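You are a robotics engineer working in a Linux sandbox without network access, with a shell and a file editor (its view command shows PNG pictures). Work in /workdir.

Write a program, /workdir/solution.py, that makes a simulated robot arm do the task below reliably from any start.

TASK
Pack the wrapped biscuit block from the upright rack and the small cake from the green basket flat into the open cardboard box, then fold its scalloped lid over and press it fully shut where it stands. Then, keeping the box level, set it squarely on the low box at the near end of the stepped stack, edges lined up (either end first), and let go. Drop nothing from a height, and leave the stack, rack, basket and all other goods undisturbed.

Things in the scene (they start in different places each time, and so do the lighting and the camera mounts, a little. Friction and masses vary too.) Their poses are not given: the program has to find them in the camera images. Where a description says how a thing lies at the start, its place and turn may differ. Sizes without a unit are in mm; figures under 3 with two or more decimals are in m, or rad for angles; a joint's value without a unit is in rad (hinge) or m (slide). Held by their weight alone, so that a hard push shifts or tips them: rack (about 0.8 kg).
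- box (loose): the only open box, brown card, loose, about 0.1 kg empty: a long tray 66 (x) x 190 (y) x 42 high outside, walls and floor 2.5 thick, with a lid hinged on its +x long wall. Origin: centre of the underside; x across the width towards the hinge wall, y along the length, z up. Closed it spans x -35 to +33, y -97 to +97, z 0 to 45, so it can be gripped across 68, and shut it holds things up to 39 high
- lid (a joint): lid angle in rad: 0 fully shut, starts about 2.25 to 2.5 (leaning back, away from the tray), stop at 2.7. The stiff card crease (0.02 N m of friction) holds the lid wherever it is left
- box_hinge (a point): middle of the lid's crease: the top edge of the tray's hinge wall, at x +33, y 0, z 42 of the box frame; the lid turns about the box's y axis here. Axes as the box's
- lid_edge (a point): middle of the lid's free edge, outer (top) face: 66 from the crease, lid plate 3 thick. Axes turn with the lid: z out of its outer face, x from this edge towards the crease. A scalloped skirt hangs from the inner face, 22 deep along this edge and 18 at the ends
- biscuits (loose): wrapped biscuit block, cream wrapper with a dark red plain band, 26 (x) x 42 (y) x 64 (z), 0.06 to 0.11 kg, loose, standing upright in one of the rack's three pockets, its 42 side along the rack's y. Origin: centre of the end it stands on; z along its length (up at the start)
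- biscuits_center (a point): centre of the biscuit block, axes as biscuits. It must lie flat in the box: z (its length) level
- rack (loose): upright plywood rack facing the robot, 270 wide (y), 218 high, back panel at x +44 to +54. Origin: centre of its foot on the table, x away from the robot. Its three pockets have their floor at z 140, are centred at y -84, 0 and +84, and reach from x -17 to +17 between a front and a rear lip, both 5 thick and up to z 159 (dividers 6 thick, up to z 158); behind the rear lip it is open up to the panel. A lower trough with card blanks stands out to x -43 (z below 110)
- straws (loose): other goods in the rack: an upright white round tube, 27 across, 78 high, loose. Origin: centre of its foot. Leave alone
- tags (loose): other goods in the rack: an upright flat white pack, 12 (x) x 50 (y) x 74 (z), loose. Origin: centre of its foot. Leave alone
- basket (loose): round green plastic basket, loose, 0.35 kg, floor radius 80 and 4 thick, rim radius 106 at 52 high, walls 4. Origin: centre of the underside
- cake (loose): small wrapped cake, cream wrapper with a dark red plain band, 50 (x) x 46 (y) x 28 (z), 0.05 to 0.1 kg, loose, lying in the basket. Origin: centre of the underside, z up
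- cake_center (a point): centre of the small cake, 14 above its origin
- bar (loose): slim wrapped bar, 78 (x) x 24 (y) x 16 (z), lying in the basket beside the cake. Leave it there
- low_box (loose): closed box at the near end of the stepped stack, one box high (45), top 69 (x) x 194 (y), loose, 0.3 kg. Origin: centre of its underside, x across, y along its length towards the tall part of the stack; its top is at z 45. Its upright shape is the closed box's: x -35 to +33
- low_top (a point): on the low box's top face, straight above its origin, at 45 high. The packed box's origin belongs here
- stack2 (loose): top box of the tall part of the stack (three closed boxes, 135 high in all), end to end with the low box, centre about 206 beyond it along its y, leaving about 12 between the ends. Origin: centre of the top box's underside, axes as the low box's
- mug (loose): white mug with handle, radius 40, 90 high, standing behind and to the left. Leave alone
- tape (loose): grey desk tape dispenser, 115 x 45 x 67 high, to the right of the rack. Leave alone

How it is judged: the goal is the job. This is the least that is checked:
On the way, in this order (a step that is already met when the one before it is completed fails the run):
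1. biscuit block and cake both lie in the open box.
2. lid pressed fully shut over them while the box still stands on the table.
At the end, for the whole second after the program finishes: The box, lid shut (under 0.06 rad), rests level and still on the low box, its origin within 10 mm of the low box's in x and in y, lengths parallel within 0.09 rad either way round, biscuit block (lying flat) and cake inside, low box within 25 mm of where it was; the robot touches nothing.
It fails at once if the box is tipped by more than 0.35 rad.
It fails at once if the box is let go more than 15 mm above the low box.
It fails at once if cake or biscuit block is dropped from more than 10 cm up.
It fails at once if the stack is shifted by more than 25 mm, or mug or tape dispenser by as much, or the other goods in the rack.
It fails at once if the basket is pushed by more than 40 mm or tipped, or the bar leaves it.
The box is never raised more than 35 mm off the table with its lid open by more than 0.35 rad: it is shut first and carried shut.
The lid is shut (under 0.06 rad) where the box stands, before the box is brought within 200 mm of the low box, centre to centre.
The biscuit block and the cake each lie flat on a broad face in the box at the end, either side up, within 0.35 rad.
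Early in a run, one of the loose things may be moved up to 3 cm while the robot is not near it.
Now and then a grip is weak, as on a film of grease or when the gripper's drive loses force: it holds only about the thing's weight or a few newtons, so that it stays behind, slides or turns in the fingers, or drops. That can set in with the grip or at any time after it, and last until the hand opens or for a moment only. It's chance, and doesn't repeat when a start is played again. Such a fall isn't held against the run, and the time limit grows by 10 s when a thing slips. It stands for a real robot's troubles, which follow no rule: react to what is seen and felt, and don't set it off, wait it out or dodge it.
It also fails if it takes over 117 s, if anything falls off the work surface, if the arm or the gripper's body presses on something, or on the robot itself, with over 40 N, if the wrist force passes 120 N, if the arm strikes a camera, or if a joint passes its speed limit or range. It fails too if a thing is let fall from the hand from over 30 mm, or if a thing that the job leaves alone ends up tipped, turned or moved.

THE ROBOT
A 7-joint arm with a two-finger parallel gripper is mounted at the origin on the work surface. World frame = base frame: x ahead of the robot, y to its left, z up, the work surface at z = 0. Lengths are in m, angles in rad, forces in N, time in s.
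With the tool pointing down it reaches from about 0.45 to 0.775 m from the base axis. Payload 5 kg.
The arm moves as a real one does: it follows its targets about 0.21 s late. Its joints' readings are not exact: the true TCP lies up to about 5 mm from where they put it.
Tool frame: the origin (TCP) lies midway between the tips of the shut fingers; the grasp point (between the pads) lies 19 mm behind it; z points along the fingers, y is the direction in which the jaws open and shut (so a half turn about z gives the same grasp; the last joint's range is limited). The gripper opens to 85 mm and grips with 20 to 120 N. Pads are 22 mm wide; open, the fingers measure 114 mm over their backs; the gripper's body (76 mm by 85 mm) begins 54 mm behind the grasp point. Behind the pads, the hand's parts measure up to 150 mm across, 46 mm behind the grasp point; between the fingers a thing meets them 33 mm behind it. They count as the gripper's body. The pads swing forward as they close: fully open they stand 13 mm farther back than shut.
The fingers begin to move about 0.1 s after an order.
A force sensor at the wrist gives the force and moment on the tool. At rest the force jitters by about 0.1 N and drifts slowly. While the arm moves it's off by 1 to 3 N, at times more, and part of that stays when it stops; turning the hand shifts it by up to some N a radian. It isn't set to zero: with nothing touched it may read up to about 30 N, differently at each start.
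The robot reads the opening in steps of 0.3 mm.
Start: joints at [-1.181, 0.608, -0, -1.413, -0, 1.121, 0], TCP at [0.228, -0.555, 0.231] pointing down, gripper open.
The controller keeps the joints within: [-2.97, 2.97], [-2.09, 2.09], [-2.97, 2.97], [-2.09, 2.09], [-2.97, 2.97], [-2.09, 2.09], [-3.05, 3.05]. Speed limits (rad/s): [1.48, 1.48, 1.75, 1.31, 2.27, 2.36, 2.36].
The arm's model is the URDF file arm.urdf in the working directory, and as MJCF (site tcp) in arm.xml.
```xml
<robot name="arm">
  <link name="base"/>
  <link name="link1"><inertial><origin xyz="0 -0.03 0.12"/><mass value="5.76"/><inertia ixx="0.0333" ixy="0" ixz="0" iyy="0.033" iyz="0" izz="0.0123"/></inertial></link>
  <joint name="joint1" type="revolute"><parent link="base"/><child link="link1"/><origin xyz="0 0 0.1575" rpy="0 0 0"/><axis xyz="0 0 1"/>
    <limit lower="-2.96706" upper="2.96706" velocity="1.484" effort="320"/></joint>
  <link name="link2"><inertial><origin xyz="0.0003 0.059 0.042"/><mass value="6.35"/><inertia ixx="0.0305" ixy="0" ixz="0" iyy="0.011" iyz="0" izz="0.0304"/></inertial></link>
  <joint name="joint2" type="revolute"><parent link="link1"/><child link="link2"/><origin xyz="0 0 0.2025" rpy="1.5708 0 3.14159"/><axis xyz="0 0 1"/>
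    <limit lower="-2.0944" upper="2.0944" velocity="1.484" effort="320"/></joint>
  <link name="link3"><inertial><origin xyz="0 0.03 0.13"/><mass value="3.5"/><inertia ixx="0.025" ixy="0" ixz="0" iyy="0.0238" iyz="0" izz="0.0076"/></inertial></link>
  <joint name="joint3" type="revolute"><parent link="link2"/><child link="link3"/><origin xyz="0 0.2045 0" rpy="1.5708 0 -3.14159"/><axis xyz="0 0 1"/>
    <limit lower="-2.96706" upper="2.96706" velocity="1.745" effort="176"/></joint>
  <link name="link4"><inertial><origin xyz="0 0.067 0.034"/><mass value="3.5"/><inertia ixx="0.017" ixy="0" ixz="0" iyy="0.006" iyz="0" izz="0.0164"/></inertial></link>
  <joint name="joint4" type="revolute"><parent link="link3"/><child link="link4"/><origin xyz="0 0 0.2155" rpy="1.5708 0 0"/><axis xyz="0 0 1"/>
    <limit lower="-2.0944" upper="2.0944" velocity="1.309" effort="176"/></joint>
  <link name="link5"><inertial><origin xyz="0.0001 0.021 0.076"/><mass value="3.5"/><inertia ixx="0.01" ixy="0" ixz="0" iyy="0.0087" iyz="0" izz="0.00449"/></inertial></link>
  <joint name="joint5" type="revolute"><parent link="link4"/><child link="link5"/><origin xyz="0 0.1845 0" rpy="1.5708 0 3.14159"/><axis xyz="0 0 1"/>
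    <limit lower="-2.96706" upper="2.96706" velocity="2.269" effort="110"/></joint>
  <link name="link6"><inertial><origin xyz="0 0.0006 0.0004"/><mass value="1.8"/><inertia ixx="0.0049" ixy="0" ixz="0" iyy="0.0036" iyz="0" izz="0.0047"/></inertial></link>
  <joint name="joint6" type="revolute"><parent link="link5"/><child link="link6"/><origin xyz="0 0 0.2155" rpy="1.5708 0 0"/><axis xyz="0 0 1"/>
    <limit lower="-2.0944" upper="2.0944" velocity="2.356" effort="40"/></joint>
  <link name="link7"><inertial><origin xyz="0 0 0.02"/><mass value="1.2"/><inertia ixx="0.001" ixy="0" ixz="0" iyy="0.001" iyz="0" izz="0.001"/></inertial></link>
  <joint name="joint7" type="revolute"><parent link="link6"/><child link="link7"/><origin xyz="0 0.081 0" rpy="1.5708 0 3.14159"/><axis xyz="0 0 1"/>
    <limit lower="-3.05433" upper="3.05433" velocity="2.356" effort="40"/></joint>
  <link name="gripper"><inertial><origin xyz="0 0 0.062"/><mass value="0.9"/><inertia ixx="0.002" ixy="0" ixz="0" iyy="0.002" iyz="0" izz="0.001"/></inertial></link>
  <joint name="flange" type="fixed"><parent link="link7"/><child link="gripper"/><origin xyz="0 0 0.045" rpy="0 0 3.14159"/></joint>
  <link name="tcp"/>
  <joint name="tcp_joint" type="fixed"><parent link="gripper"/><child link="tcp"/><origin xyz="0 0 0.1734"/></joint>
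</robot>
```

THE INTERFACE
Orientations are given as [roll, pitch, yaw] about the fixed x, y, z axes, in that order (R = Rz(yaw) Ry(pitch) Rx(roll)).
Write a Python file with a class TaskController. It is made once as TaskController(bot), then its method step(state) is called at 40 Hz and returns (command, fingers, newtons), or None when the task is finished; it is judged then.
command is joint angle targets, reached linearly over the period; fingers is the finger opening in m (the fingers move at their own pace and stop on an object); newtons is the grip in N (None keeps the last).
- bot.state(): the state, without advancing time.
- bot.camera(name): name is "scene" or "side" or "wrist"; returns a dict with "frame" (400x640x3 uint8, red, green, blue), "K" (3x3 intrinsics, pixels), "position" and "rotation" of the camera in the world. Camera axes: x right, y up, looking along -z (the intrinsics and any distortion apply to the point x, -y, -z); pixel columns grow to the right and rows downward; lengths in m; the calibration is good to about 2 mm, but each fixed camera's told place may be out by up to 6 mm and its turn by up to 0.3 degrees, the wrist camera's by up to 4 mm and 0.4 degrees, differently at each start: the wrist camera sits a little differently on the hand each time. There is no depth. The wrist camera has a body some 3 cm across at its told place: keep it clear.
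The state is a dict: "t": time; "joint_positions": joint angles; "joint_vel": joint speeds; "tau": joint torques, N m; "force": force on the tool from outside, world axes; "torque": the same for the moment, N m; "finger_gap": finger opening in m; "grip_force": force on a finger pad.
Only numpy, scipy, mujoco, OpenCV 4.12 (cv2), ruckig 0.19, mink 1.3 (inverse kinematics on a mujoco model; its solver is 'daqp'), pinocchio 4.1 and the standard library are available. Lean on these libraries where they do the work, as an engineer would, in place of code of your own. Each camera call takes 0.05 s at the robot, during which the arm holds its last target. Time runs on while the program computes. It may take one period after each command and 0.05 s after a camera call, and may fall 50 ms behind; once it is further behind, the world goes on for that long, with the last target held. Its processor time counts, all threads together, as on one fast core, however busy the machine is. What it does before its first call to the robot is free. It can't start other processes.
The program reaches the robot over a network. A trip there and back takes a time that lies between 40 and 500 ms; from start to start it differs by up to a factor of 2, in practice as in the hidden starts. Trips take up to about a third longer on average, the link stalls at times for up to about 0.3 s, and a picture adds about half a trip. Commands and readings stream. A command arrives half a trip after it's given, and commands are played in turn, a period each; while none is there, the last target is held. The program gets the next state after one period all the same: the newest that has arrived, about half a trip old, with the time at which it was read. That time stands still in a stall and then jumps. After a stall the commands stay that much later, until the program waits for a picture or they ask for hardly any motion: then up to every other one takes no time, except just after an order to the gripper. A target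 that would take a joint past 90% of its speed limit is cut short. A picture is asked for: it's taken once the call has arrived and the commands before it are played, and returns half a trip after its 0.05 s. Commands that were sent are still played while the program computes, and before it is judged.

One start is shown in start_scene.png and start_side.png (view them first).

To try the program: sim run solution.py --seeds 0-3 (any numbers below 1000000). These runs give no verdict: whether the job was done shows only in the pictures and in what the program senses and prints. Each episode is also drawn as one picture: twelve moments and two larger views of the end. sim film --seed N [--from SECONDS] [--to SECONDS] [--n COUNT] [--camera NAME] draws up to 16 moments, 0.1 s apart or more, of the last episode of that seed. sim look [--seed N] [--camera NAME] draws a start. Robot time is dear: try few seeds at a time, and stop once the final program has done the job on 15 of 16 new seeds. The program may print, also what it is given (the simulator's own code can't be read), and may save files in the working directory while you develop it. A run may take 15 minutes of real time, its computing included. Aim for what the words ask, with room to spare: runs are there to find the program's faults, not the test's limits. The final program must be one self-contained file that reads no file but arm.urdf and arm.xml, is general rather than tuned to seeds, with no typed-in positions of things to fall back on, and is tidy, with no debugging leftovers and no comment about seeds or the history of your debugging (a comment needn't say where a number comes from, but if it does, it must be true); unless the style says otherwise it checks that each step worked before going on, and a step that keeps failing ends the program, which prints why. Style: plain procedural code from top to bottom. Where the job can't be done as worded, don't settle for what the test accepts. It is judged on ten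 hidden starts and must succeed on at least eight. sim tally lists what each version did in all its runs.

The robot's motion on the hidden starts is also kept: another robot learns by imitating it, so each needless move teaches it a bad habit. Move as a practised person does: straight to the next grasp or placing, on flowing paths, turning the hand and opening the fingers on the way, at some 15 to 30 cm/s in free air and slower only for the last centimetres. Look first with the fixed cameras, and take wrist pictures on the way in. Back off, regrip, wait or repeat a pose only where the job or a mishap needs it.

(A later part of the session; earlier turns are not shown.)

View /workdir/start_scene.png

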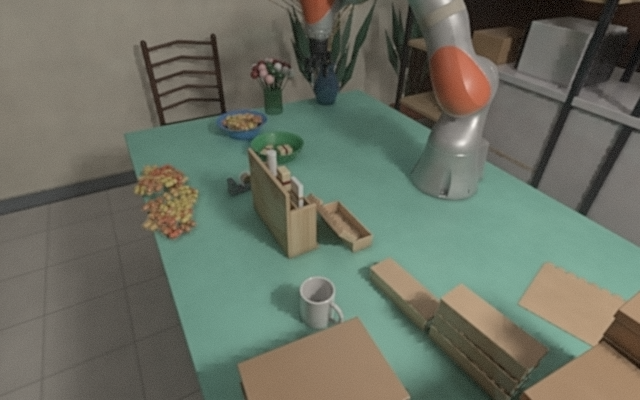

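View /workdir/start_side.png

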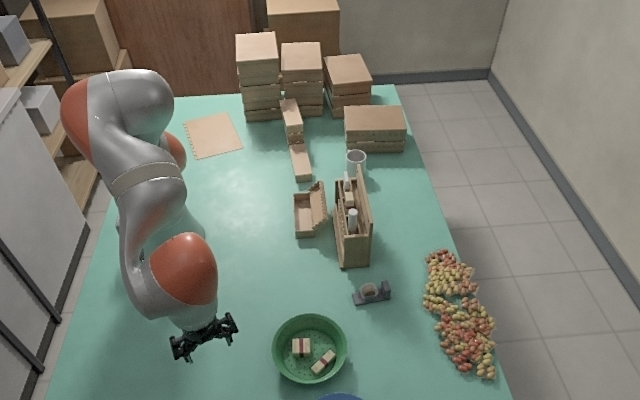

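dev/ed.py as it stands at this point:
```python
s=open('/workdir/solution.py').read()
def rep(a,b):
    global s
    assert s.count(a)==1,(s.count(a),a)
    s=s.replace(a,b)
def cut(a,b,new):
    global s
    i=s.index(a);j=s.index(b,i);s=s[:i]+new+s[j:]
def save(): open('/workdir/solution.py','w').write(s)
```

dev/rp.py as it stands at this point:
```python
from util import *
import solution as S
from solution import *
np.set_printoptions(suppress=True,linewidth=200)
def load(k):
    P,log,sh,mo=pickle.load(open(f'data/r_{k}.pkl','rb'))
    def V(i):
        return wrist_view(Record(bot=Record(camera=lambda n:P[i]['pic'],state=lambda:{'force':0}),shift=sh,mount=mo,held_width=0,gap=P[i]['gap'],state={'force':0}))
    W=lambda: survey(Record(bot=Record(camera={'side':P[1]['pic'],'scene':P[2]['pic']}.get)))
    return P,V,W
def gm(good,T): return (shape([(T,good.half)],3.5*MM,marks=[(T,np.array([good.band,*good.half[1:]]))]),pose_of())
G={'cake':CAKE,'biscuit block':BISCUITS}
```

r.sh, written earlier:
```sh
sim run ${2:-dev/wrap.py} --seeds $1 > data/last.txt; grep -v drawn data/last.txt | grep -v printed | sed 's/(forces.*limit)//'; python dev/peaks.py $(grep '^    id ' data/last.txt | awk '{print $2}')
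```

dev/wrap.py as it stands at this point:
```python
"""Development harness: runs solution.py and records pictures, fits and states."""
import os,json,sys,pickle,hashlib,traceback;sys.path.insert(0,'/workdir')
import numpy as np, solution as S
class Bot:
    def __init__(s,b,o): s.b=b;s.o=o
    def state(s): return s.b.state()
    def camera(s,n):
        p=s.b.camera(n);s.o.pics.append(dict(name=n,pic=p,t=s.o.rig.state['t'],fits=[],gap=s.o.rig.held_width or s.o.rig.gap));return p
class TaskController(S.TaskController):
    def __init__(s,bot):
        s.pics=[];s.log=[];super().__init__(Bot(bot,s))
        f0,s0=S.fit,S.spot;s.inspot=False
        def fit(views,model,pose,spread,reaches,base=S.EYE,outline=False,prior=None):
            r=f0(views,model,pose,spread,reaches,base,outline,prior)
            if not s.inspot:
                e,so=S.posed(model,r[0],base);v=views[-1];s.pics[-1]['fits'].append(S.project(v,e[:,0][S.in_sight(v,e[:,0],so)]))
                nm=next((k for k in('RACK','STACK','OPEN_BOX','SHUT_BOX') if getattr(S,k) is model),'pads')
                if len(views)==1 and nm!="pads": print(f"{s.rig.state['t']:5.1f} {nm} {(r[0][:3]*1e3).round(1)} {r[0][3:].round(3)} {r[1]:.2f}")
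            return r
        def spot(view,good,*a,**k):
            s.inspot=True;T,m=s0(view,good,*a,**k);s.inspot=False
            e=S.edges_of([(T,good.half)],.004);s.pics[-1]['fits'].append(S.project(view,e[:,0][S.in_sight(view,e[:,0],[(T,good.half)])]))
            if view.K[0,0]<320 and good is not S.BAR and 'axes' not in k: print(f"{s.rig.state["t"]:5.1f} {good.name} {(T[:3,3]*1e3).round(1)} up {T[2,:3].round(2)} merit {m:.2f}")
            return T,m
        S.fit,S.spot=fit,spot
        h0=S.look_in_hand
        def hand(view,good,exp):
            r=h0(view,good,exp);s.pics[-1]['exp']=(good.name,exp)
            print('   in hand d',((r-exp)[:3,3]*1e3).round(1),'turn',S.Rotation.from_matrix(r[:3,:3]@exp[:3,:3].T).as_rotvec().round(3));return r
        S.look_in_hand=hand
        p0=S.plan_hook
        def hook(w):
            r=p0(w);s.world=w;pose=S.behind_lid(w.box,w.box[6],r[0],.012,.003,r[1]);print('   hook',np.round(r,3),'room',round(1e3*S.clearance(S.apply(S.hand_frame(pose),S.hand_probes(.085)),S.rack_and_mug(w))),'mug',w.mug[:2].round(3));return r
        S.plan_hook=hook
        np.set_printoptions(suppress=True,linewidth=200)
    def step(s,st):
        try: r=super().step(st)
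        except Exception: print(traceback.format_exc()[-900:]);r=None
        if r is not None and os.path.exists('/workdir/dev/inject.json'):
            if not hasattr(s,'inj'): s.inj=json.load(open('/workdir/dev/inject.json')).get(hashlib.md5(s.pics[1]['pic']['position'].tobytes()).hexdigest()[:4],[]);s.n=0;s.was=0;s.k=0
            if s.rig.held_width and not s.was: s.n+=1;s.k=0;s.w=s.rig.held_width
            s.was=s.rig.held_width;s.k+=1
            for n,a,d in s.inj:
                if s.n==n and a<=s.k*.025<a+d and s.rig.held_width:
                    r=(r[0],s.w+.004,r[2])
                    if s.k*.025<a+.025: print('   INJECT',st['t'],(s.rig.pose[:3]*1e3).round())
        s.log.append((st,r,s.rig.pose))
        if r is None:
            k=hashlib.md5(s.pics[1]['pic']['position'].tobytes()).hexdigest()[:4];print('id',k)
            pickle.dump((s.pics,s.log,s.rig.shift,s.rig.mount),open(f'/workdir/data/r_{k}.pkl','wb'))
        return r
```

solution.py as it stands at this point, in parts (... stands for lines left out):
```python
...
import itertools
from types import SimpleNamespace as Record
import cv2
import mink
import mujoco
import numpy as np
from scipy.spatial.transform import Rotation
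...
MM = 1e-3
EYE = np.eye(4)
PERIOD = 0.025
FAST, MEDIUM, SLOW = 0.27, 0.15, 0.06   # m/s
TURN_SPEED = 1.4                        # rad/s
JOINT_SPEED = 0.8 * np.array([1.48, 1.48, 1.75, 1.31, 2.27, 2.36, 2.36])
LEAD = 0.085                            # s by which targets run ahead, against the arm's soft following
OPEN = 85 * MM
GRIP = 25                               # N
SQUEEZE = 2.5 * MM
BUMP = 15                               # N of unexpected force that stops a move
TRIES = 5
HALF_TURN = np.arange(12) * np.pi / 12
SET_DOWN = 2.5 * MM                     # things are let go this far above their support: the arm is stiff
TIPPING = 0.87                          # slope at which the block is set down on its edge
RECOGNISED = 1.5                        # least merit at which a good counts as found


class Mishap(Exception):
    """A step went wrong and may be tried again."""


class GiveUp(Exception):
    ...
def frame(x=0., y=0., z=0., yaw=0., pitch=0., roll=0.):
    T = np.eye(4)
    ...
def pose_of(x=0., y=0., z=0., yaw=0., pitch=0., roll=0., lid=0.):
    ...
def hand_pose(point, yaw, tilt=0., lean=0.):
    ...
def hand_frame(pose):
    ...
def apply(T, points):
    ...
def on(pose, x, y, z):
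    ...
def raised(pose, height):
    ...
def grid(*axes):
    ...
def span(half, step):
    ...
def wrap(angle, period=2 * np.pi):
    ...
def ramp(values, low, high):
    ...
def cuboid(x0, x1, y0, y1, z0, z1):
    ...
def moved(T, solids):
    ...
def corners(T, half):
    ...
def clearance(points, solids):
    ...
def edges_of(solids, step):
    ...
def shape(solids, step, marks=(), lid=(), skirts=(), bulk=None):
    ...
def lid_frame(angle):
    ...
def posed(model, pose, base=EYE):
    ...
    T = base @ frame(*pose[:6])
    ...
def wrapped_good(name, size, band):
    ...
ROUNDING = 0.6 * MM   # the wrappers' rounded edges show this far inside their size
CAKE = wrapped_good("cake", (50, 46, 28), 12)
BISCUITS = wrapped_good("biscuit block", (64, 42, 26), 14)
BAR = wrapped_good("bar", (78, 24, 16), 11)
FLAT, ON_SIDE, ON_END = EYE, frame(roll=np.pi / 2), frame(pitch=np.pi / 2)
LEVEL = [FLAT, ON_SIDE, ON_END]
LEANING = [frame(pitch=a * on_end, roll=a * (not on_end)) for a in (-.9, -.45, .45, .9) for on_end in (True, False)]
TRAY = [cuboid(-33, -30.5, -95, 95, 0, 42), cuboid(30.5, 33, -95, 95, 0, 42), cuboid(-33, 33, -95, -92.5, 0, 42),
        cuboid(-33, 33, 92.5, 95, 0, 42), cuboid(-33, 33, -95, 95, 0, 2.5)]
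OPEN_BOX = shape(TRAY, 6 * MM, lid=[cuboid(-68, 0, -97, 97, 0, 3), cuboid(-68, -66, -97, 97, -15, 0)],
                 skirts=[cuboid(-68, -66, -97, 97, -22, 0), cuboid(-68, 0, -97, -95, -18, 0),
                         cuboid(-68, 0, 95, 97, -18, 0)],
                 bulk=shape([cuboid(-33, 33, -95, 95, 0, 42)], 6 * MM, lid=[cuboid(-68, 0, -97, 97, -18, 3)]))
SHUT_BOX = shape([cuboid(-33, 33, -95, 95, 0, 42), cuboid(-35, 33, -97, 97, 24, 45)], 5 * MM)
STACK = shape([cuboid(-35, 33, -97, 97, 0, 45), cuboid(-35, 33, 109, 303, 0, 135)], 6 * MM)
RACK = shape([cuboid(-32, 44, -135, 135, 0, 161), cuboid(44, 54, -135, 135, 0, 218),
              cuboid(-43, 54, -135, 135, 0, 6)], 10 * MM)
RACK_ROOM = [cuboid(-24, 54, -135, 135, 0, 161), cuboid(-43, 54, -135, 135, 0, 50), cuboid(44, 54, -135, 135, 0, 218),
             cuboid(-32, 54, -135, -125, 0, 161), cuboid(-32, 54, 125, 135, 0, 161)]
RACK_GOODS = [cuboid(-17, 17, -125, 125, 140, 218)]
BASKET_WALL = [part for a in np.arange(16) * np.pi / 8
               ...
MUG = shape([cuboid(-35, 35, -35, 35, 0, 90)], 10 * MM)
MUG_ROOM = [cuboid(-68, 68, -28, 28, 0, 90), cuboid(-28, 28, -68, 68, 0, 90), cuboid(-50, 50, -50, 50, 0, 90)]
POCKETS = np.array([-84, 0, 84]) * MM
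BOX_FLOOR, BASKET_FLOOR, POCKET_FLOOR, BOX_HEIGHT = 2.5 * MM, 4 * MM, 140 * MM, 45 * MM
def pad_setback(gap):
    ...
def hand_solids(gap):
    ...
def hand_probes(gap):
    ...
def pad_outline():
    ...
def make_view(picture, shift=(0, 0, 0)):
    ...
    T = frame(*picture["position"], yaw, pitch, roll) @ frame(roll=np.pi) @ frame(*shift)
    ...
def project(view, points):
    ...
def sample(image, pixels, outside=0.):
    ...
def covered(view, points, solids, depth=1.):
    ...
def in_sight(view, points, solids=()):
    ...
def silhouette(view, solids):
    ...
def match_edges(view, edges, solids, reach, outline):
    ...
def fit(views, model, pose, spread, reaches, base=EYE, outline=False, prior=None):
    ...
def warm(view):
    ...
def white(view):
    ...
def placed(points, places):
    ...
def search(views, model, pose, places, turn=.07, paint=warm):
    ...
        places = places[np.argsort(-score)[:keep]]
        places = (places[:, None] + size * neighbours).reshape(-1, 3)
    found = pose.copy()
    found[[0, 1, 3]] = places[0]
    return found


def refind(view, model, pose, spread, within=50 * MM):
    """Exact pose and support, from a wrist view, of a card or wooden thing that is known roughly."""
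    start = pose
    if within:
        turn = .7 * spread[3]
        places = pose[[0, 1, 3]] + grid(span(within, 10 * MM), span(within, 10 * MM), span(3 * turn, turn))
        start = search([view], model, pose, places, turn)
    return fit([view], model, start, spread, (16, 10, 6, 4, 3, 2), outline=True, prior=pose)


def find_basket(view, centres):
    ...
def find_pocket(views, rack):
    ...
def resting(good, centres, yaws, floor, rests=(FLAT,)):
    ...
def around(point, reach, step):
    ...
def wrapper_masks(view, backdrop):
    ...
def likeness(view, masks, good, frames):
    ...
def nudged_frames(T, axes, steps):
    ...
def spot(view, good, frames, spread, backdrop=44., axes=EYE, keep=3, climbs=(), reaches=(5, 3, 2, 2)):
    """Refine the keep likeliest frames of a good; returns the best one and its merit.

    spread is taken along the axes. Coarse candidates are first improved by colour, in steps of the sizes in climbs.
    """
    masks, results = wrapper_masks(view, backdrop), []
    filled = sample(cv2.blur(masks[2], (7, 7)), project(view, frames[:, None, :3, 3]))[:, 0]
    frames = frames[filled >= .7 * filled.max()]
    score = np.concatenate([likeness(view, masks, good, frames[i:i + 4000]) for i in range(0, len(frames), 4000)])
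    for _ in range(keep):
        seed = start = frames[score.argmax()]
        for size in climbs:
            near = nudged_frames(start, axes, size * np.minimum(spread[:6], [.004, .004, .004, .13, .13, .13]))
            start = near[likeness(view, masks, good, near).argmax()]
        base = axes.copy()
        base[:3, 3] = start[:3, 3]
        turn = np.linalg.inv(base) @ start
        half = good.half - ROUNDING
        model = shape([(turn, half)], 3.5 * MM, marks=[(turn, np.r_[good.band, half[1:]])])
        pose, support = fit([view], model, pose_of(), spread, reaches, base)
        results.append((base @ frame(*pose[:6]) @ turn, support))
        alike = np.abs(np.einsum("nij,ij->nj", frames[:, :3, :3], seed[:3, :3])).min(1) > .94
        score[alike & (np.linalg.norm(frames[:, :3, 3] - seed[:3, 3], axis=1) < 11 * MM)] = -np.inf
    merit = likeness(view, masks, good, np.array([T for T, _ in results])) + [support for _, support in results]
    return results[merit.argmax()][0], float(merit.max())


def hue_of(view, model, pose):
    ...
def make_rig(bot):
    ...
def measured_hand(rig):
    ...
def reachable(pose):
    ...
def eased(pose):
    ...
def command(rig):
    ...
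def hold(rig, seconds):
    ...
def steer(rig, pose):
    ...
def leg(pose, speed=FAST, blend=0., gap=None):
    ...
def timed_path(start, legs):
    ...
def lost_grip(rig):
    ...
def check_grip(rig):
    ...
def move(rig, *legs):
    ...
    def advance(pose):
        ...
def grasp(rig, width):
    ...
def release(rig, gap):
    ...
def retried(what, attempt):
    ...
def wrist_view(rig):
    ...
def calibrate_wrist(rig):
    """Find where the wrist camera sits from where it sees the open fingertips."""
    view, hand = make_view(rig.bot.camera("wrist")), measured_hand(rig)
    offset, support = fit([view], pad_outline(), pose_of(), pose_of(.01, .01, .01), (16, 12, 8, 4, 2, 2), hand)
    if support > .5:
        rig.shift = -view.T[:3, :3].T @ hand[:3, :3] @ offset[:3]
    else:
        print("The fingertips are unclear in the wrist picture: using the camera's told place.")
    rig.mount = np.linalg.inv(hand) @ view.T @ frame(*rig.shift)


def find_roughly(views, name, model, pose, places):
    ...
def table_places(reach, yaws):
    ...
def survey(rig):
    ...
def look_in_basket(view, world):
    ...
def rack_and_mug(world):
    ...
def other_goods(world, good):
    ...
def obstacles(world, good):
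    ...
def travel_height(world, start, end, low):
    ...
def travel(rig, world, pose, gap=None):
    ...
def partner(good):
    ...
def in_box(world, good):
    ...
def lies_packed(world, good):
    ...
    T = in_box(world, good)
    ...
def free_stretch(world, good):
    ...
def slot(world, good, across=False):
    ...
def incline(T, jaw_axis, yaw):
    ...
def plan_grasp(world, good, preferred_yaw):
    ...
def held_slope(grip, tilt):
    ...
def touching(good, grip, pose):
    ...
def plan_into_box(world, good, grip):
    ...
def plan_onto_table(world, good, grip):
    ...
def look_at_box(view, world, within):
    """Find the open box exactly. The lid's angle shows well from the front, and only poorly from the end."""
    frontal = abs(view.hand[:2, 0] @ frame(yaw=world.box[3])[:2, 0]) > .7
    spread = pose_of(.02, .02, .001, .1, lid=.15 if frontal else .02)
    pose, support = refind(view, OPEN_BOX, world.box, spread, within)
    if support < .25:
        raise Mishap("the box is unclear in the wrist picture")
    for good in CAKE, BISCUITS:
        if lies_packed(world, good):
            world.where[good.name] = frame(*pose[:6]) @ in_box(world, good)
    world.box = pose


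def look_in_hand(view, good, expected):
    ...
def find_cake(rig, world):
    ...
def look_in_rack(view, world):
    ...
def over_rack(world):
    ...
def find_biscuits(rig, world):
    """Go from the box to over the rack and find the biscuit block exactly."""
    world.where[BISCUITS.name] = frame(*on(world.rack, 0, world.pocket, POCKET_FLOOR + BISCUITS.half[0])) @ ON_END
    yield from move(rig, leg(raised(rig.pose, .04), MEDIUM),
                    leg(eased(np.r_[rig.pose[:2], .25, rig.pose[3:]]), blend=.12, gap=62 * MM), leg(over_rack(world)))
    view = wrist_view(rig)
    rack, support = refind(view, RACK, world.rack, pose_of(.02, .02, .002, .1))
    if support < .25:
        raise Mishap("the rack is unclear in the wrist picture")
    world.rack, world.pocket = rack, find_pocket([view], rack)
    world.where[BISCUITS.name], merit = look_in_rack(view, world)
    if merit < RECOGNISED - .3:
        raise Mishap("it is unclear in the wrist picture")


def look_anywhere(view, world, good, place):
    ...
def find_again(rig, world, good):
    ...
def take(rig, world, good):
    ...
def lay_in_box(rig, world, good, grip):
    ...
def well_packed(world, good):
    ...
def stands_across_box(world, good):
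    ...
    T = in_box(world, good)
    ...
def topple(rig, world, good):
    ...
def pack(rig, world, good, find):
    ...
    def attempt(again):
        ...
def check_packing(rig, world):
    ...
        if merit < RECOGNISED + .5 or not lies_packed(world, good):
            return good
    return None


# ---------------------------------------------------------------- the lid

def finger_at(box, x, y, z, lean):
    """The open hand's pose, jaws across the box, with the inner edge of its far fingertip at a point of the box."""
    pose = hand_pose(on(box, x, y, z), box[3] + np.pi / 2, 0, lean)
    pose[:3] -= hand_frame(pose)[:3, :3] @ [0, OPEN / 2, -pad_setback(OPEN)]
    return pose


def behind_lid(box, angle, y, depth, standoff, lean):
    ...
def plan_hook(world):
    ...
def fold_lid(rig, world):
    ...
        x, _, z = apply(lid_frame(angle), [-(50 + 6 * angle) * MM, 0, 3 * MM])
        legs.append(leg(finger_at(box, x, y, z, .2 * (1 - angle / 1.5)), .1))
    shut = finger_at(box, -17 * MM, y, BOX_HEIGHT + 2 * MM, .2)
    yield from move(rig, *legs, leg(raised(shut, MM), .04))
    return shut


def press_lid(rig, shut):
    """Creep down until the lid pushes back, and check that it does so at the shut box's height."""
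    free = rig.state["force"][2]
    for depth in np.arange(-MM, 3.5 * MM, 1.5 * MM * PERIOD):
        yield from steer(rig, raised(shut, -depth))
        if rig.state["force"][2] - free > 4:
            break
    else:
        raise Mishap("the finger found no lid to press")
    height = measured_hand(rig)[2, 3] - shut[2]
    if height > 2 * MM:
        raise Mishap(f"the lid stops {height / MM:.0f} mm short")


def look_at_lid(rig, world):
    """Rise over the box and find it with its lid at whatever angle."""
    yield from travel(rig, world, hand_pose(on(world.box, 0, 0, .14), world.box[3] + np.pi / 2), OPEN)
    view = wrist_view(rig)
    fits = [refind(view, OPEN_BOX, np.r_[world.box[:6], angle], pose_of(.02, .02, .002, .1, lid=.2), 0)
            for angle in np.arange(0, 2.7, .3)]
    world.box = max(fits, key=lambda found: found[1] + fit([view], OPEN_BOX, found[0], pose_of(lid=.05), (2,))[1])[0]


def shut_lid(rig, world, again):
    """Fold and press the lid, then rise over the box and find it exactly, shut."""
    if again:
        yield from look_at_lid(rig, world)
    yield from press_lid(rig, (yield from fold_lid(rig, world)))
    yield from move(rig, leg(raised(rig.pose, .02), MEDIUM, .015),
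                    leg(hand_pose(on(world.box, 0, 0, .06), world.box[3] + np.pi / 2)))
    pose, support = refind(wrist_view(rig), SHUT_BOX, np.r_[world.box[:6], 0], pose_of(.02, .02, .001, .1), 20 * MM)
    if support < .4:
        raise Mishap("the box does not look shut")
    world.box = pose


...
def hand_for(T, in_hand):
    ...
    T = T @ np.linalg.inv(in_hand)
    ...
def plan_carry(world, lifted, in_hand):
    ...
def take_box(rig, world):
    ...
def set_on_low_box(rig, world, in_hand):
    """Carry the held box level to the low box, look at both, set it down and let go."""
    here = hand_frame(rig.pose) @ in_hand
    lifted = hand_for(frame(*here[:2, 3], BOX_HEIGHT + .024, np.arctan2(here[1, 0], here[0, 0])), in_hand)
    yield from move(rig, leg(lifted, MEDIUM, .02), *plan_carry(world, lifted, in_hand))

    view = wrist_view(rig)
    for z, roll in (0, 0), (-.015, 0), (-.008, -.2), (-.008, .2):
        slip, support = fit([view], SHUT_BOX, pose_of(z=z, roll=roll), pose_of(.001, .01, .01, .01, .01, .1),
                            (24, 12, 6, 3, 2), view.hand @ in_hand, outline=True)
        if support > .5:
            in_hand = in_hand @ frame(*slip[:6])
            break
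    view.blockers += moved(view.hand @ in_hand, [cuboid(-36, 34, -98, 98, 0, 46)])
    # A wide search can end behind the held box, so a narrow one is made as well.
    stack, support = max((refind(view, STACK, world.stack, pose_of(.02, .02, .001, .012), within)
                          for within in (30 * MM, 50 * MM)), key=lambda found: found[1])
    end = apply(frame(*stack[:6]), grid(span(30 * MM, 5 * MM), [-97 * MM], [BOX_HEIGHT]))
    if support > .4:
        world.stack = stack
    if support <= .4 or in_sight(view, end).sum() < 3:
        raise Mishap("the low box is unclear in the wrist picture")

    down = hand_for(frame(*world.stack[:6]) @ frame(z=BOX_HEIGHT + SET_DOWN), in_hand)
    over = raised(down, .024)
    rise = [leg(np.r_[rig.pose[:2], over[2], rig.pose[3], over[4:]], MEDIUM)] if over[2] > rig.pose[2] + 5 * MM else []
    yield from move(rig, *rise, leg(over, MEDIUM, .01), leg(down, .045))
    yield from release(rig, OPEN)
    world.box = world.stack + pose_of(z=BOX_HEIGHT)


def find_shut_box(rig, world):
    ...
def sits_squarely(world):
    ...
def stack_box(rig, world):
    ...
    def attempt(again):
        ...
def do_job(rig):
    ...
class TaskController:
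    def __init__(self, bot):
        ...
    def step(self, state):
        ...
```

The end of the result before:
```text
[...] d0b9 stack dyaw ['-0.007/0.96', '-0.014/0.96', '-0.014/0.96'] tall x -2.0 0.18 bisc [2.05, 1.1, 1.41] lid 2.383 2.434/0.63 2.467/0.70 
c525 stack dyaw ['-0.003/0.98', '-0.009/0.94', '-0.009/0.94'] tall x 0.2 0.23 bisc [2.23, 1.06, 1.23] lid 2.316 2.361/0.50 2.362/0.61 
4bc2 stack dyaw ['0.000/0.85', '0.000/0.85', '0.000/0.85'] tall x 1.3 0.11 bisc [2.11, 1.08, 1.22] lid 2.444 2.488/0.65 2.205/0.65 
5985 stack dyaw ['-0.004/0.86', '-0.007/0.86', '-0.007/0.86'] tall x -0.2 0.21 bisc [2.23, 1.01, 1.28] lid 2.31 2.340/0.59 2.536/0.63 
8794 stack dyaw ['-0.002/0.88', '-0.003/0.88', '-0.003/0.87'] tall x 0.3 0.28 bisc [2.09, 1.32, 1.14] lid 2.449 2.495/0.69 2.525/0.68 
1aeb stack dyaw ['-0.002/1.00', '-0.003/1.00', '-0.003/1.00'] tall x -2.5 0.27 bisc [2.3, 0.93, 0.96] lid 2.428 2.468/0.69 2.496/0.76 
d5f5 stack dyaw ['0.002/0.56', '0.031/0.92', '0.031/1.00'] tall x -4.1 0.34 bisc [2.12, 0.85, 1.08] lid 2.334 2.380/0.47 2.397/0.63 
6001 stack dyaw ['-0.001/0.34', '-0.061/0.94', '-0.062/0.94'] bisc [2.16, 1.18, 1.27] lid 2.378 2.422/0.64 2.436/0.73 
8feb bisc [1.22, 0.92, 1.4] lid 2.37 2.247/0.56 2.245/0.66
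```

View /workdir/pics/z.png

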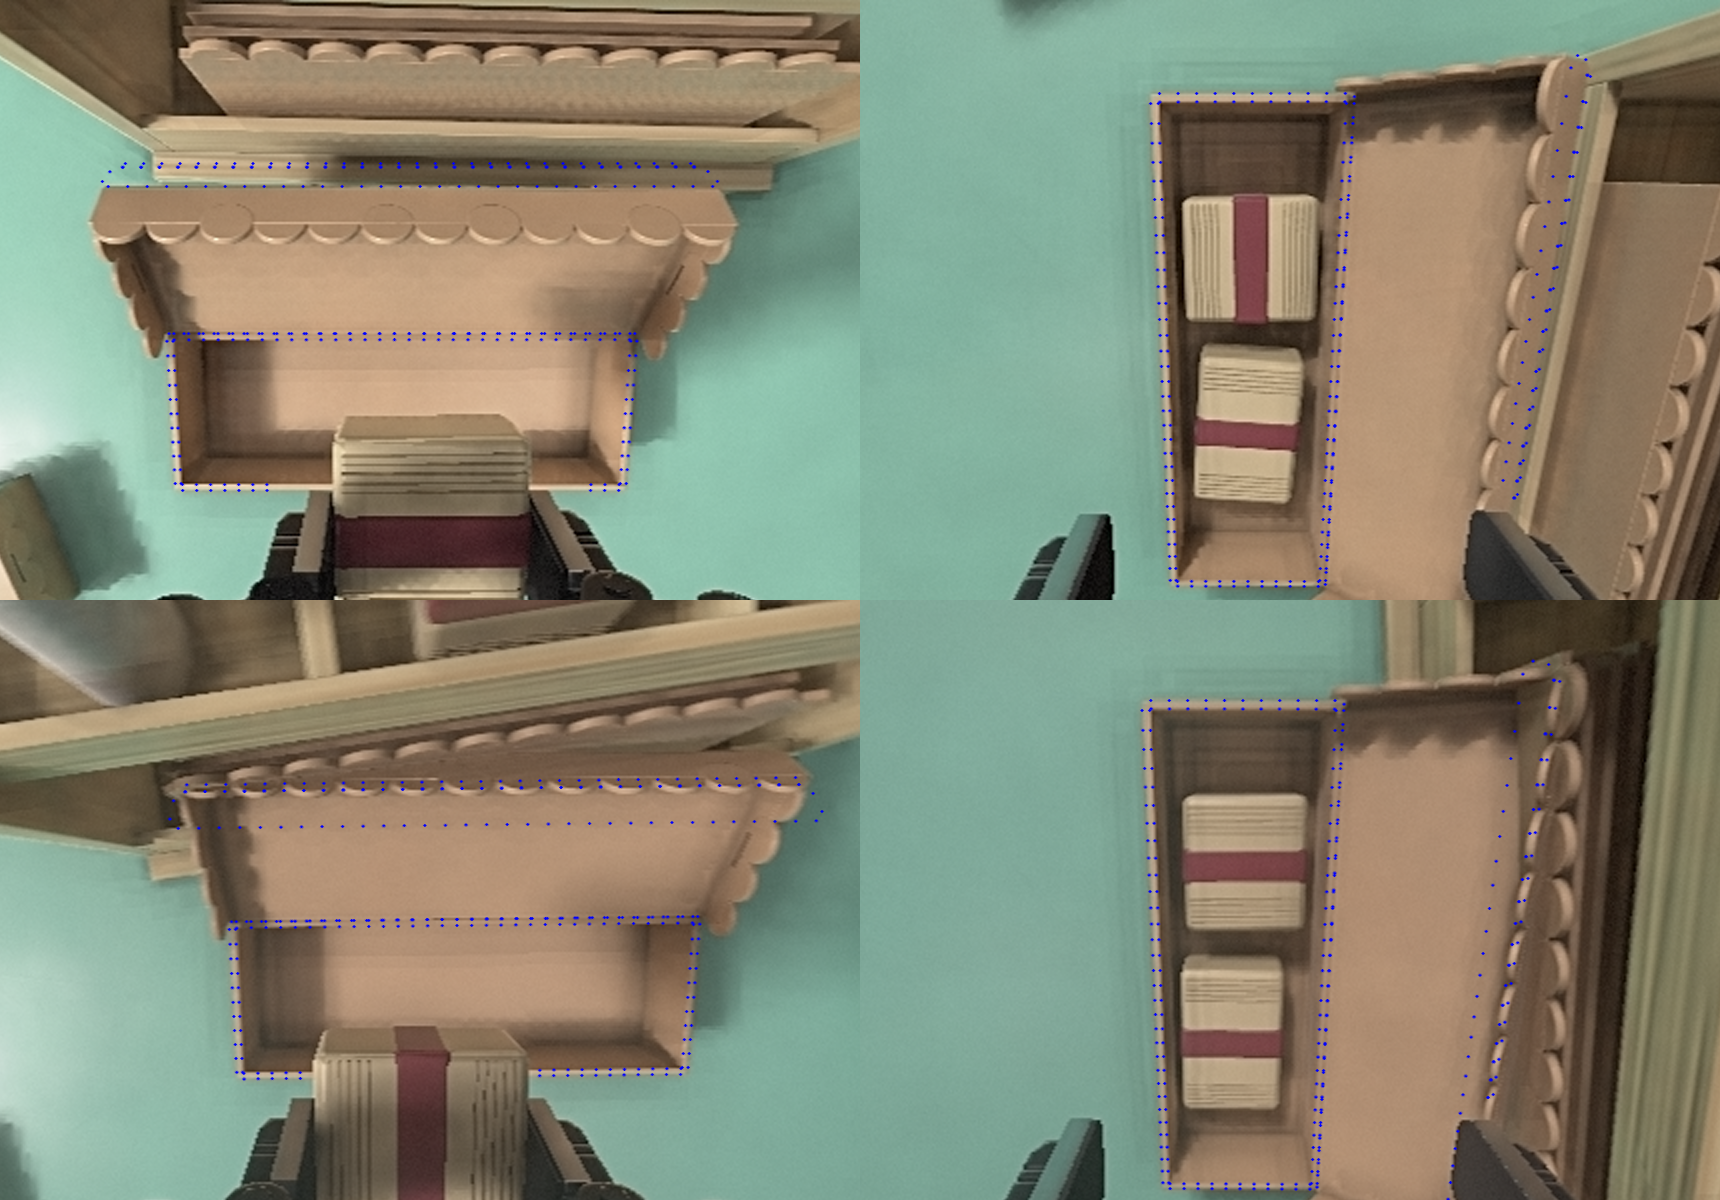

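```bash
cd /workdir; cp solution.py dev/sol_v13.py; python - <<'EOF'
import sys;sys.path.insert(0,'dev');from ed import *
import ed
rep("pose_of(.02, .02, .001, .012), within)","pose_of(.02, .02, .001, .06), within)")
rep('''    if support > .4:
        world.stack = stack
    if support <= .4 or''','''    if support > .5:
        world.stack = stack
    if support <= .5 or''')
rep("    if merit < RECOGNISED - .3:\n","    if merit < RECOGNISED - .6:   # against the wood even a good fit scores low\n")
rep('''        seed = start = frames''','''        first = start = frames''')
ed.s=ed.s.replace("seed[:3, :3]","first[:3, :3]").replace("seed[:3, 3]","first[:3, 3]")
rep('''def refind(view, model, pose, spread, within=50 * MM):''','''def refind(view, model, pose, spread, within=50 * MM, prior=None):''')
rep("outline=True, prior=pose)","outline=True, prior=pose if prior is None else prior)")
rep('''    """Find the open box exactly. The lid's angle shows well from the front, and only poorly from the end."""
''','''    """Find the open box exactly.

    The lid's angle shows only from the front, and not against the rack. A lid that doesn't show is taken to be
    wide open, since a stroke that starts there catches it at any angle.
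    """
''')
rep('''    pose, support = refind(view, OPEN_BOX, world.box, spread, within)
''','''    prior = np.r_[world.box[:6], WIDE_OPEN] if frontal else world.box
    pose, support = refind(view, OPEN_BOX, world.box, spread, within, prior)
''')
rep('''RECOGNISED = 1.5 ''','''WIDE_OPEN = 2.5                         # largest angle at which the lid starts
RECOGNISED = 1.5 ''')
cut("def finger_at(","def press_lid(",'''def finger_at(box, x, z, lean):
    """The open hand's pose across the middle of the box, with the inner edge of its far fingertip at (x, z) on it."""
    pose = hand_pose(on(box, x, 0, z), box[3] + np.pi / 2, 0, lean)
    pose[:3] -= hand_frame(pose)[:3, :3] @ [0, OPEN / 2, -pad_setback(OPEN)]
    return pose


def behind_lid(box, angle, depth, standoff, lean):
    """The pose in which the far pad faces the lid's free edge, its tip reaching depth past that edge."""
    x, _, z = apply(lid_frame(angle), [-68 * MM, 0, 3 * MM])
    return finger_at(box, x + depth * np.sin(lean) + standoff * np.cos(lean),
                     z - depth * np.cos(lean) + standoff * np.sin(lean), -lean)


def on_skirt(box, angle, pull, lean):
    """The pose with the far fingertip on the arc that the lid's skirt sweeps, drawn pull towards the robot."""
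    x, _, z = apply(lid_frame(angle), [-69 * MM, 0, 0])
    return finger_at(box, x - pull, z, -lean)


def choose_lean(world, pose_for):
    """The least lean at which the hand comes down freely to pose_for(lean), or else the best; and the room it has."""
    packed_tray = moved(frame(*world.box[:6]), TRAY + [cuboid(-31, 31, -70, 70, 0, 27)])
    solids, options = rack_and_mug(world) + packed_tray, []
    for lean in 0, .1, .2, .3, .4, .5:
        pose = pose_for(lean)
        room = min(clearance(apply(hand_frame(raised(pose, h)), hand_probes(OPEN)), solids) for h in (0, .02, .04))
        options.append((500 * max(0, 6 * MM - room) + 3 * lean + 100 * (not reachable(pose)), lean, room))
    return min(options)[1:]


def plan_hook(world, angle):
    """The lean with which the finger gets behind the lid at this angle, and the room it has there."""
    return choose_lean(world, lambda lean: behind_lid(world.box, angle, 12 * MM, 3 * MM, lean))


def draw_lid_forward(rig, world):
    """Drag a lid that leans close to the rack more upright by a fingertip on its skirt, to make room behind it.

    The finger bears a little inside the skirt's arc for grip, so the box gives way by as much.
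    """
    box, touch, drawn = world.box, 4 * MM, 2.08
    for start in box[6] - np.array([.1, .17, .24, .31]):
        lean, room = choose_lean(world, lambda lean: on_skirt(box, start, touch, lean))
        if room > MM:
            break
    else:
        raise GiveUp("the lid is too close to the rack for a finger")
    pull = max(touch, 4 * MM - plan_hook(world, drawn)[1])
    first = on_skirt(box, start, touch, lean)
    arc = [on_skirt(box, angle, pull, lean) for angle in np.linspace(start, drawn - .2, 6)]
    yield from move(rig, leg(raised(first, .025), blend=.008, gap=OPEN), *(leg(pose, SLOW) for pose in (first, *arc)),
                    leg(raised(arc[-1], 8 * MM), SLOW))
    world.box = np.r_[on(box, -pull, 0, 0), box[3:6], drawn]


def fold_lid(rig, world):
    """Fold the lid over in one stroke of the far finger, which follows its arc; returns the pose of the press."""
    box, start, legs = world.box, world.box[6], []
    if start > 1.5:
        lean = plan_hook(world, start)[0]
        yield from move(rig, leg(behind_lid(box, start, -.025, 3 * MM, lean), blend=.008, gap=OPEN),
                        leg(behind_lid(box, start, 12 * MM, 3 * MM, lean), .08))
        for share in np.linspace(.93, 0, 8):
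            angle, depth = 1.5 + share * (start - 1.5), (9 + 3 * share) * MM
            legs.append(leg(behind_lid(box, angle, depth, 0, share * lean), .09))
    # The hand leans the other way as the lid comes down, which keeps the near finger off the table's things.
    for angle in np.linspace(min(start + .3, 1.35), .14, 9):
        x, _, z = apply(lid_frame(angle), [-(50 + 6 * angle) * MM, 0, 3 * MM])
        legs.append(leg(finger_at(box, x, z, .2 * (1 - angle / 1.5)), .1))
    shut = finger_at(box, -17 * MM, BOX_HEIGHT + 2 * MM, .2)
    yield from move(rig, *legs, leg(raised(shut, MM), .04))
    return shut


''')
cut("def look_at_lid(","def shut_lid(",'''def find_box_and_lid(view, box):
    """Pose and support of the box near where it was, however it has turned and wherever its lid stands."""
    found = []
    for angle in np.arange(0, 2.7, .3):
        pose, support = refind(view, OPEN_BOX, np.r_[box[:6], angle], pose_of(.04, .04, .002, .35, lid=.2), 60 * MM)
        found.append((support + fit([view], OPEN_BOX, pose, pose_of(lid=.05), (2,))[1], support, pose))
    _, support, pose = max(found, key=lambda result: result[0])
    return pose, support


def look_at_lid(rig, world):
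    """Rise over the box and find it again. The lid shows poorly, so it is taken to be a little wider open."""
    yield from travel(rig, world, hand_pose(on(world.box, 0, 0, .14), world.box[3] + np.pi / 2), OPEN)
    pose, support = find_box_and_lid(wrist_view(rig), world.box)
    if support < .35:
        raise Mishap("the box is unclear in the wrist picture")
    world.box = np.r_[pose[:6], min(pose[6] + .15, max(pose[6], WIDE_OPEN))]


''')
rep('''    yield from press_lid(rig, (yield''','''    if world.box[6] > 2.2 and plan_hook(world, world.box[6])[1] < 3 * MM:
        yield from draw_lid_forward(rig, world)
    yield from press_lid(rig, (yield''')
save()
w=open('dev/wrap.py').read();i=w.index("        p0=S.plan_hook");j=w.index("        np.set_printoptions")
w=w[:i]+'''        p0=S.choose_lean
        def hook(w,f):
            r=p0(w,f);print('   lean',r[0],'room',round(r[1]*1e3,1));return r
        S.choose_lean=hook
'''+w[j:]
w=w.replace("if len(views)==1 and nm!=\"pads\"","if len(views)==1 and nm!=\"pads\" and r[1]>.2")
open('dev/wrap.py','w').write(w)
EOF
python - <<'EOF'
import sys;sys.path.insert(0,'dev')
from rp import *
for k in '9ce8','10c0','44c2','88ac','9652','d0b9','c525','4bc2','5985','8794','1aeb','d5f5','6001','8feb':
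    P,V,W=load(k);w=W();v=V(4);v.blockers.append((v.hand@P[4]['exp'][1],CAKE.half+MM));look_at_box(v,w,.05)
    w.rack=refind(V(5),RACK,w.rack,pose_of(.02,.02,.002,.1))[0];a=w.box[6];look_at_box(V(7),w,.02)
    t=time.time();p,s=find_box_and_lid(V(7),w.box);p2,s2=find_box_and_lid(V(8),w.box)
    print(k,round(a,3),round(w.box[6],3),np.round(plan_hook(w,w.box[6]),4),'| open',(p-w.box)[[0,1,3,6]].round(3),round(s,2),'| next',(p2-w.box)[[0,1,3]].round(3),p2[6].round(2),round(s2,2),round(time.time()-t,1))
EOF
```

```text
9ce8 2.454 2.454 [0.     0.0067] | open [ 0.     0.    -0.     0.246] 0.69 | next [-0.    -0.001 -0.   ] 0.02 1.0 1.9
10c0 2.328 2.328 [0.3    0.0073] | open [-0.     0.    -0.     0.372] 0.96 | next [-0.    -0.001  0.001] 0.05 1.0 1.8
44c2 2.374 2.374 [0.     0.0301] | open [-0.     0.    -0.001  0.025] 0.81 | next [ 0.    -0.001 -0.001] 0.02 1.0 1.9
88ac 2.448 2.453 [0.3    0.0102] | open [-0.    -0.     0.002  0.247] 0.96 | next [-0.002 -0.002  0.003] 0.03 1.0 1.8
9652 2.353 2.352 [0.2    0.0061] | open [0.    0.    0.    0.348] 0.96 | next [-0.001 -0.001 -0.   ] 0.06 1.0 1.9
d0b9 2.388 2.388 [0.4    0.0021] | open [ 0.     0.    -0.     0.312] 0.69 | next [-0.    -0.    -0.003] 0.05 1.0 1.9
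c525 2.385 2.377 [0.     0.0223] | open [ 0.    -0.    -0.     0.323] 0.96 | next [ 0. -0.  0.] 0.04 1.0 1.9
4bc2 2.455 2.455 [ 0.4    -0.0097] | open [-0.    -0.    -0.     0.245] 0.96 | next [-0.003 -0.003  0.023] 0.03 1.0 2.2
5985 2.314 2.314 [0.    0.012] | open [-0.    -0.    -0.     0.386] 0.69 | next [-0.    -0.002 -0.002] 0.05 1.0 2.1
8794 2.456 2.455 [0.1    0.0058] | open [ 0.    -0.     0.     0.245] 0.96 | next [-0.001 -0.001  0.001] 0.15 0.98 2.2
1aeb 2.44 2.442 [0.2    0.0093] | open [0.    0.    0.    0.048] 0.54 | next [-0.001 -0.001  0.001] 0.1 1.0 2.0
d5f5 2.396 2.394 [0.     0.0412] | open [ 0.     0.    -0.     0.005] 0.98 | next [ 0.    -0.001 -0.001] 0.04 1.0 2.0
6001 2.381 2.387 [0.     0.0413] | open [-0.    -0.     0.     0.086] 0.99 | next [-0.001 -0.001  0.002] 0.05 1.0 2.0
8feb 2.521 2.521 [ 0.4    -0.0207] | open [ 0.     0.    -0.     0.179] 0.96 | next [-0.05   0.046 -0.608] 2.48 0.62 1.9
```

```bash
cd /workdir; python - <<'EOF'
import sys;sys.path.insert(0,'dev');from ed import *
rep("min(pose[6] + .15, max(pose[6], WIDE_OPEN))]","min(pose[6] + .15, WIDE_OPEN)]")
save()
EOF
bash dev/r.sh 315,8,312 | grep -v "cake\|in hand"; sim film --seed 315 --from 19.5 --to 27 --n 16 --camera wrist; cp $(ls -t pics/part*.png | head -1) pics/a.png
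```

View /workdir/pics/a.png

```text
seed 315: ran (31.79 s, 3.92 s of it while the program computed)
  peaks : {'wrist_N': 4.14, 'joint_speed': 0.49}
      8.2 OPEN_BOX [596.2  28.1   0.2] [-0.089  0.     0.     2.521] 0.50
     12.0 RACK [707.8  26.2  -0.6] [0.038 0.    0.    0.   ] 0.56
     12.0 biscuit block [709.8  26.5 171.4] up [-1.  0.  0.] merit 1.23
     16.1 OPEN_BOX [596.9  26.1   0.2] [-0.087  0.     0.     2.521] 0.30
     19.1 OPEN_BOX [597.4  27.3   0.4] [-0.091  0.     0.     2.521] 0.44
     20.1 OPEN_BOX [596.5  27.    0.2] [-0.091  0.     0.     2.521] 0.50
     20.1 biscuit block [590.4  -4.8  15.6] up [0. 0. 1.] merit 2.70
     21.4 OPEN_BOX [597.1  26.4   0.2] [-0.092  0.     0.     2.521] 0.45
     22.4 OPEN_BOX [596.6  27.2   0.3] [-0.091  0.     0.     2.521] 0.50
     22.4 biscuit block [590.4  -4.6  15.7] up [0. 0. 1.] merit 2.59
     23.8 OPEN_BOX [597.1  26.5   0.2] [-0.092  0.     0.     2.521] 0.45
     24.9 OPEN_BOX [596.6  27.2   0.2] [-0.091  0.     0.     2.522] 0.52
     24.9 biscuit block [590.3  -4.8  15.6] up [0. 0. 1.] merit 2.67
     26.2 OPEN_BOX [597.1  26.5   0.4] [-0.092  0.     0.     2.522] 0.45
     27.2 OPEN_BOX [596.6  27.2   0.3] [-0.091  0.     0.     2.522] 0.52
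     27.2 biscuit block [590.2  -5.3  14.4] up [0. 0. 1.] merit 2.67
     28.8 OPEN_BOX [597.1  26.4   0.3] [-0.092  0.     0.     2.522] 0.45
     29.8 OPEN_BOX [596.6  27.2   0.3] [-0.092  0.     0.     2.522] 0.50
     29.8 biscuit block [590.2  -5.1  14.9] up [0. 0. 1.] merit 2.68
    Stopped: the goods won't lie flat in the box.
    id 8feb
seed 8: ran (35.63 s, 0.73 s of it while the program computed)
  peaks : {'wrist_N': 12.53, 'joint_speed': 0.55}
      8.3 OPEN_BOX [516.7  20.9  -0.1] [-0.022  0.     0.     2.462] 0.53
     12.4 RACK [631.8 -16.5  -0.5] [-0.212  0.     0.     0.   ] 0.67
     12.4 biscuit block [614.  -97.8 171.5] up [-1.  0.  0.] merit 2.20
     16.8 OPEN_BOX [518.8  19.9  -0.1] [-0.021  0.     0.     2.462] 0.31
     19.8 OPEN_BOX [518.7  20.5   0. ] [-0.023  0.     0.     2.462] 0.56
     19.8 biscuit block [517.8 -10.1  14.6] up [0.07 0.   1.  ] merit 2.97
       lean 0.4 room -9.9
       lean 0.4 room 6.9
       lean 0.4 room 8.7
       lean 0.3 room 8.3
     26.8 SHUT_BOX [514.   19.7   0.6] [-0.021  0.     0.     0.   ] 1.00
     30.5 SHUT_BOX [ 0.1 -0.3 -0.5] [-0.001  0.    -0.002  0.   ] 0.66
     30.5 STACK [487.3 368.9  -0. ] [0.47 0.   0.   0.  ] 0.87
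     30.5 STACK [487.3 368.9  -0. ] [0.47 0.   0.   0.  ] 0.87
     34.2 SHUT_BOX [487.9 369.4  46.9] [0.471 0.    0.    0.   ] 0.91
    The packed box stands on the low box.
    id 4bc2
seed 312: ran (31.88 s, 1.02 s of it while the program computed)
  peaks : {'wrist_N': 9.65, 'joint_speed': 0.56}
      7.3 OPEN_BOX [474.7 -17.9   0.1] [-0.018  0.     0.     2.381] 0.97
     11.4 RACK [ 654.5 -164.6   -1.1] [-0.2  0.   0.   0. ] 0.93
     11.4 biscuit block [ 654.3 -164.5  170.9] up [-1.  0.  0.] merit 2.17
     15.5 OPEN_BOX [475.4 -17.2   0.4] [-0.017  0.     0.     2.386] 0.83
     18.4 OPEN_BOX [475.4 -17.5   0.3] [-0.019  0.     0.     2.389] 0.78
     18.4 biscuit block [471.3 -46.4  15.7] up [ 0.1 -0.   1. ] merit 2.48
       lean 0 room 41.3
       lean 0 room 41.3
     23.5 SHUT_BOX [474.9 -18.6   1.5] [-0.018  0.     0.     0.   ] 1.00
     27.1 SHUT_BOX [-0.1 -0.6 -0.6] [-0.    -0.     0.005  0.   ] 0.62
     27.1 STACK [571.9 336.3  -0. ] [0.015 0.    0.    0.   ] 0.91
     27.1 STACK [571.9 336.3  -0. ] [0.015 0.    0.    0.   ] 0.91
     30.5 SHUT_BOX [572.4 336.6  47.9] [0.016 0.    0.    0.   ] 0.88
    The packed box stands on the low box.
    id 6001
3 run
8feb
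   5.6 [-1.9  1.9 11.4] [ 557.  -304.3   15.4] gap 50 N 12
   13.83 [-0.2  1.   5.4] [710.6  26.6 187.7] gap 42 N 26
4bc2
   25.86 [-1.4 -0.5 12.6] [453.7  22.   42.9] gap 85 N 6
   5.51 [-3.5  2.6  9.7] [ 478.7 -341.9   16.2] gap 45 N 24
   28.42 [-2.8  0.1  9.4] [512.9  19.8   2.6] gap 68 N 26
   14.26 [-0.9  0.7  8.6] [614.9 -97.9 188. ] gap 42 N 24
   21.42 [ 4.9 -0.1  4.4] [562.2  19.4  66.7] gap 85 N 3
   23.36 [ 4.1 -0.   4.8] [549.5  19.8  66. ] gap 85 N 3
6001
   25.07 [-2.7  0.1  9.8] [473.8 -18.5   3.4] gap 68 N 26
   22.8 [-1.2 -0.1  9.8] [414.3 -16.3  42.9] gap 85 N 5
   4.82 [-1.1  1.   5.9] [ 410.3 -347.6   16.3] gap 45 N 25
picture: /workdir/pics/part_2_315.png
```

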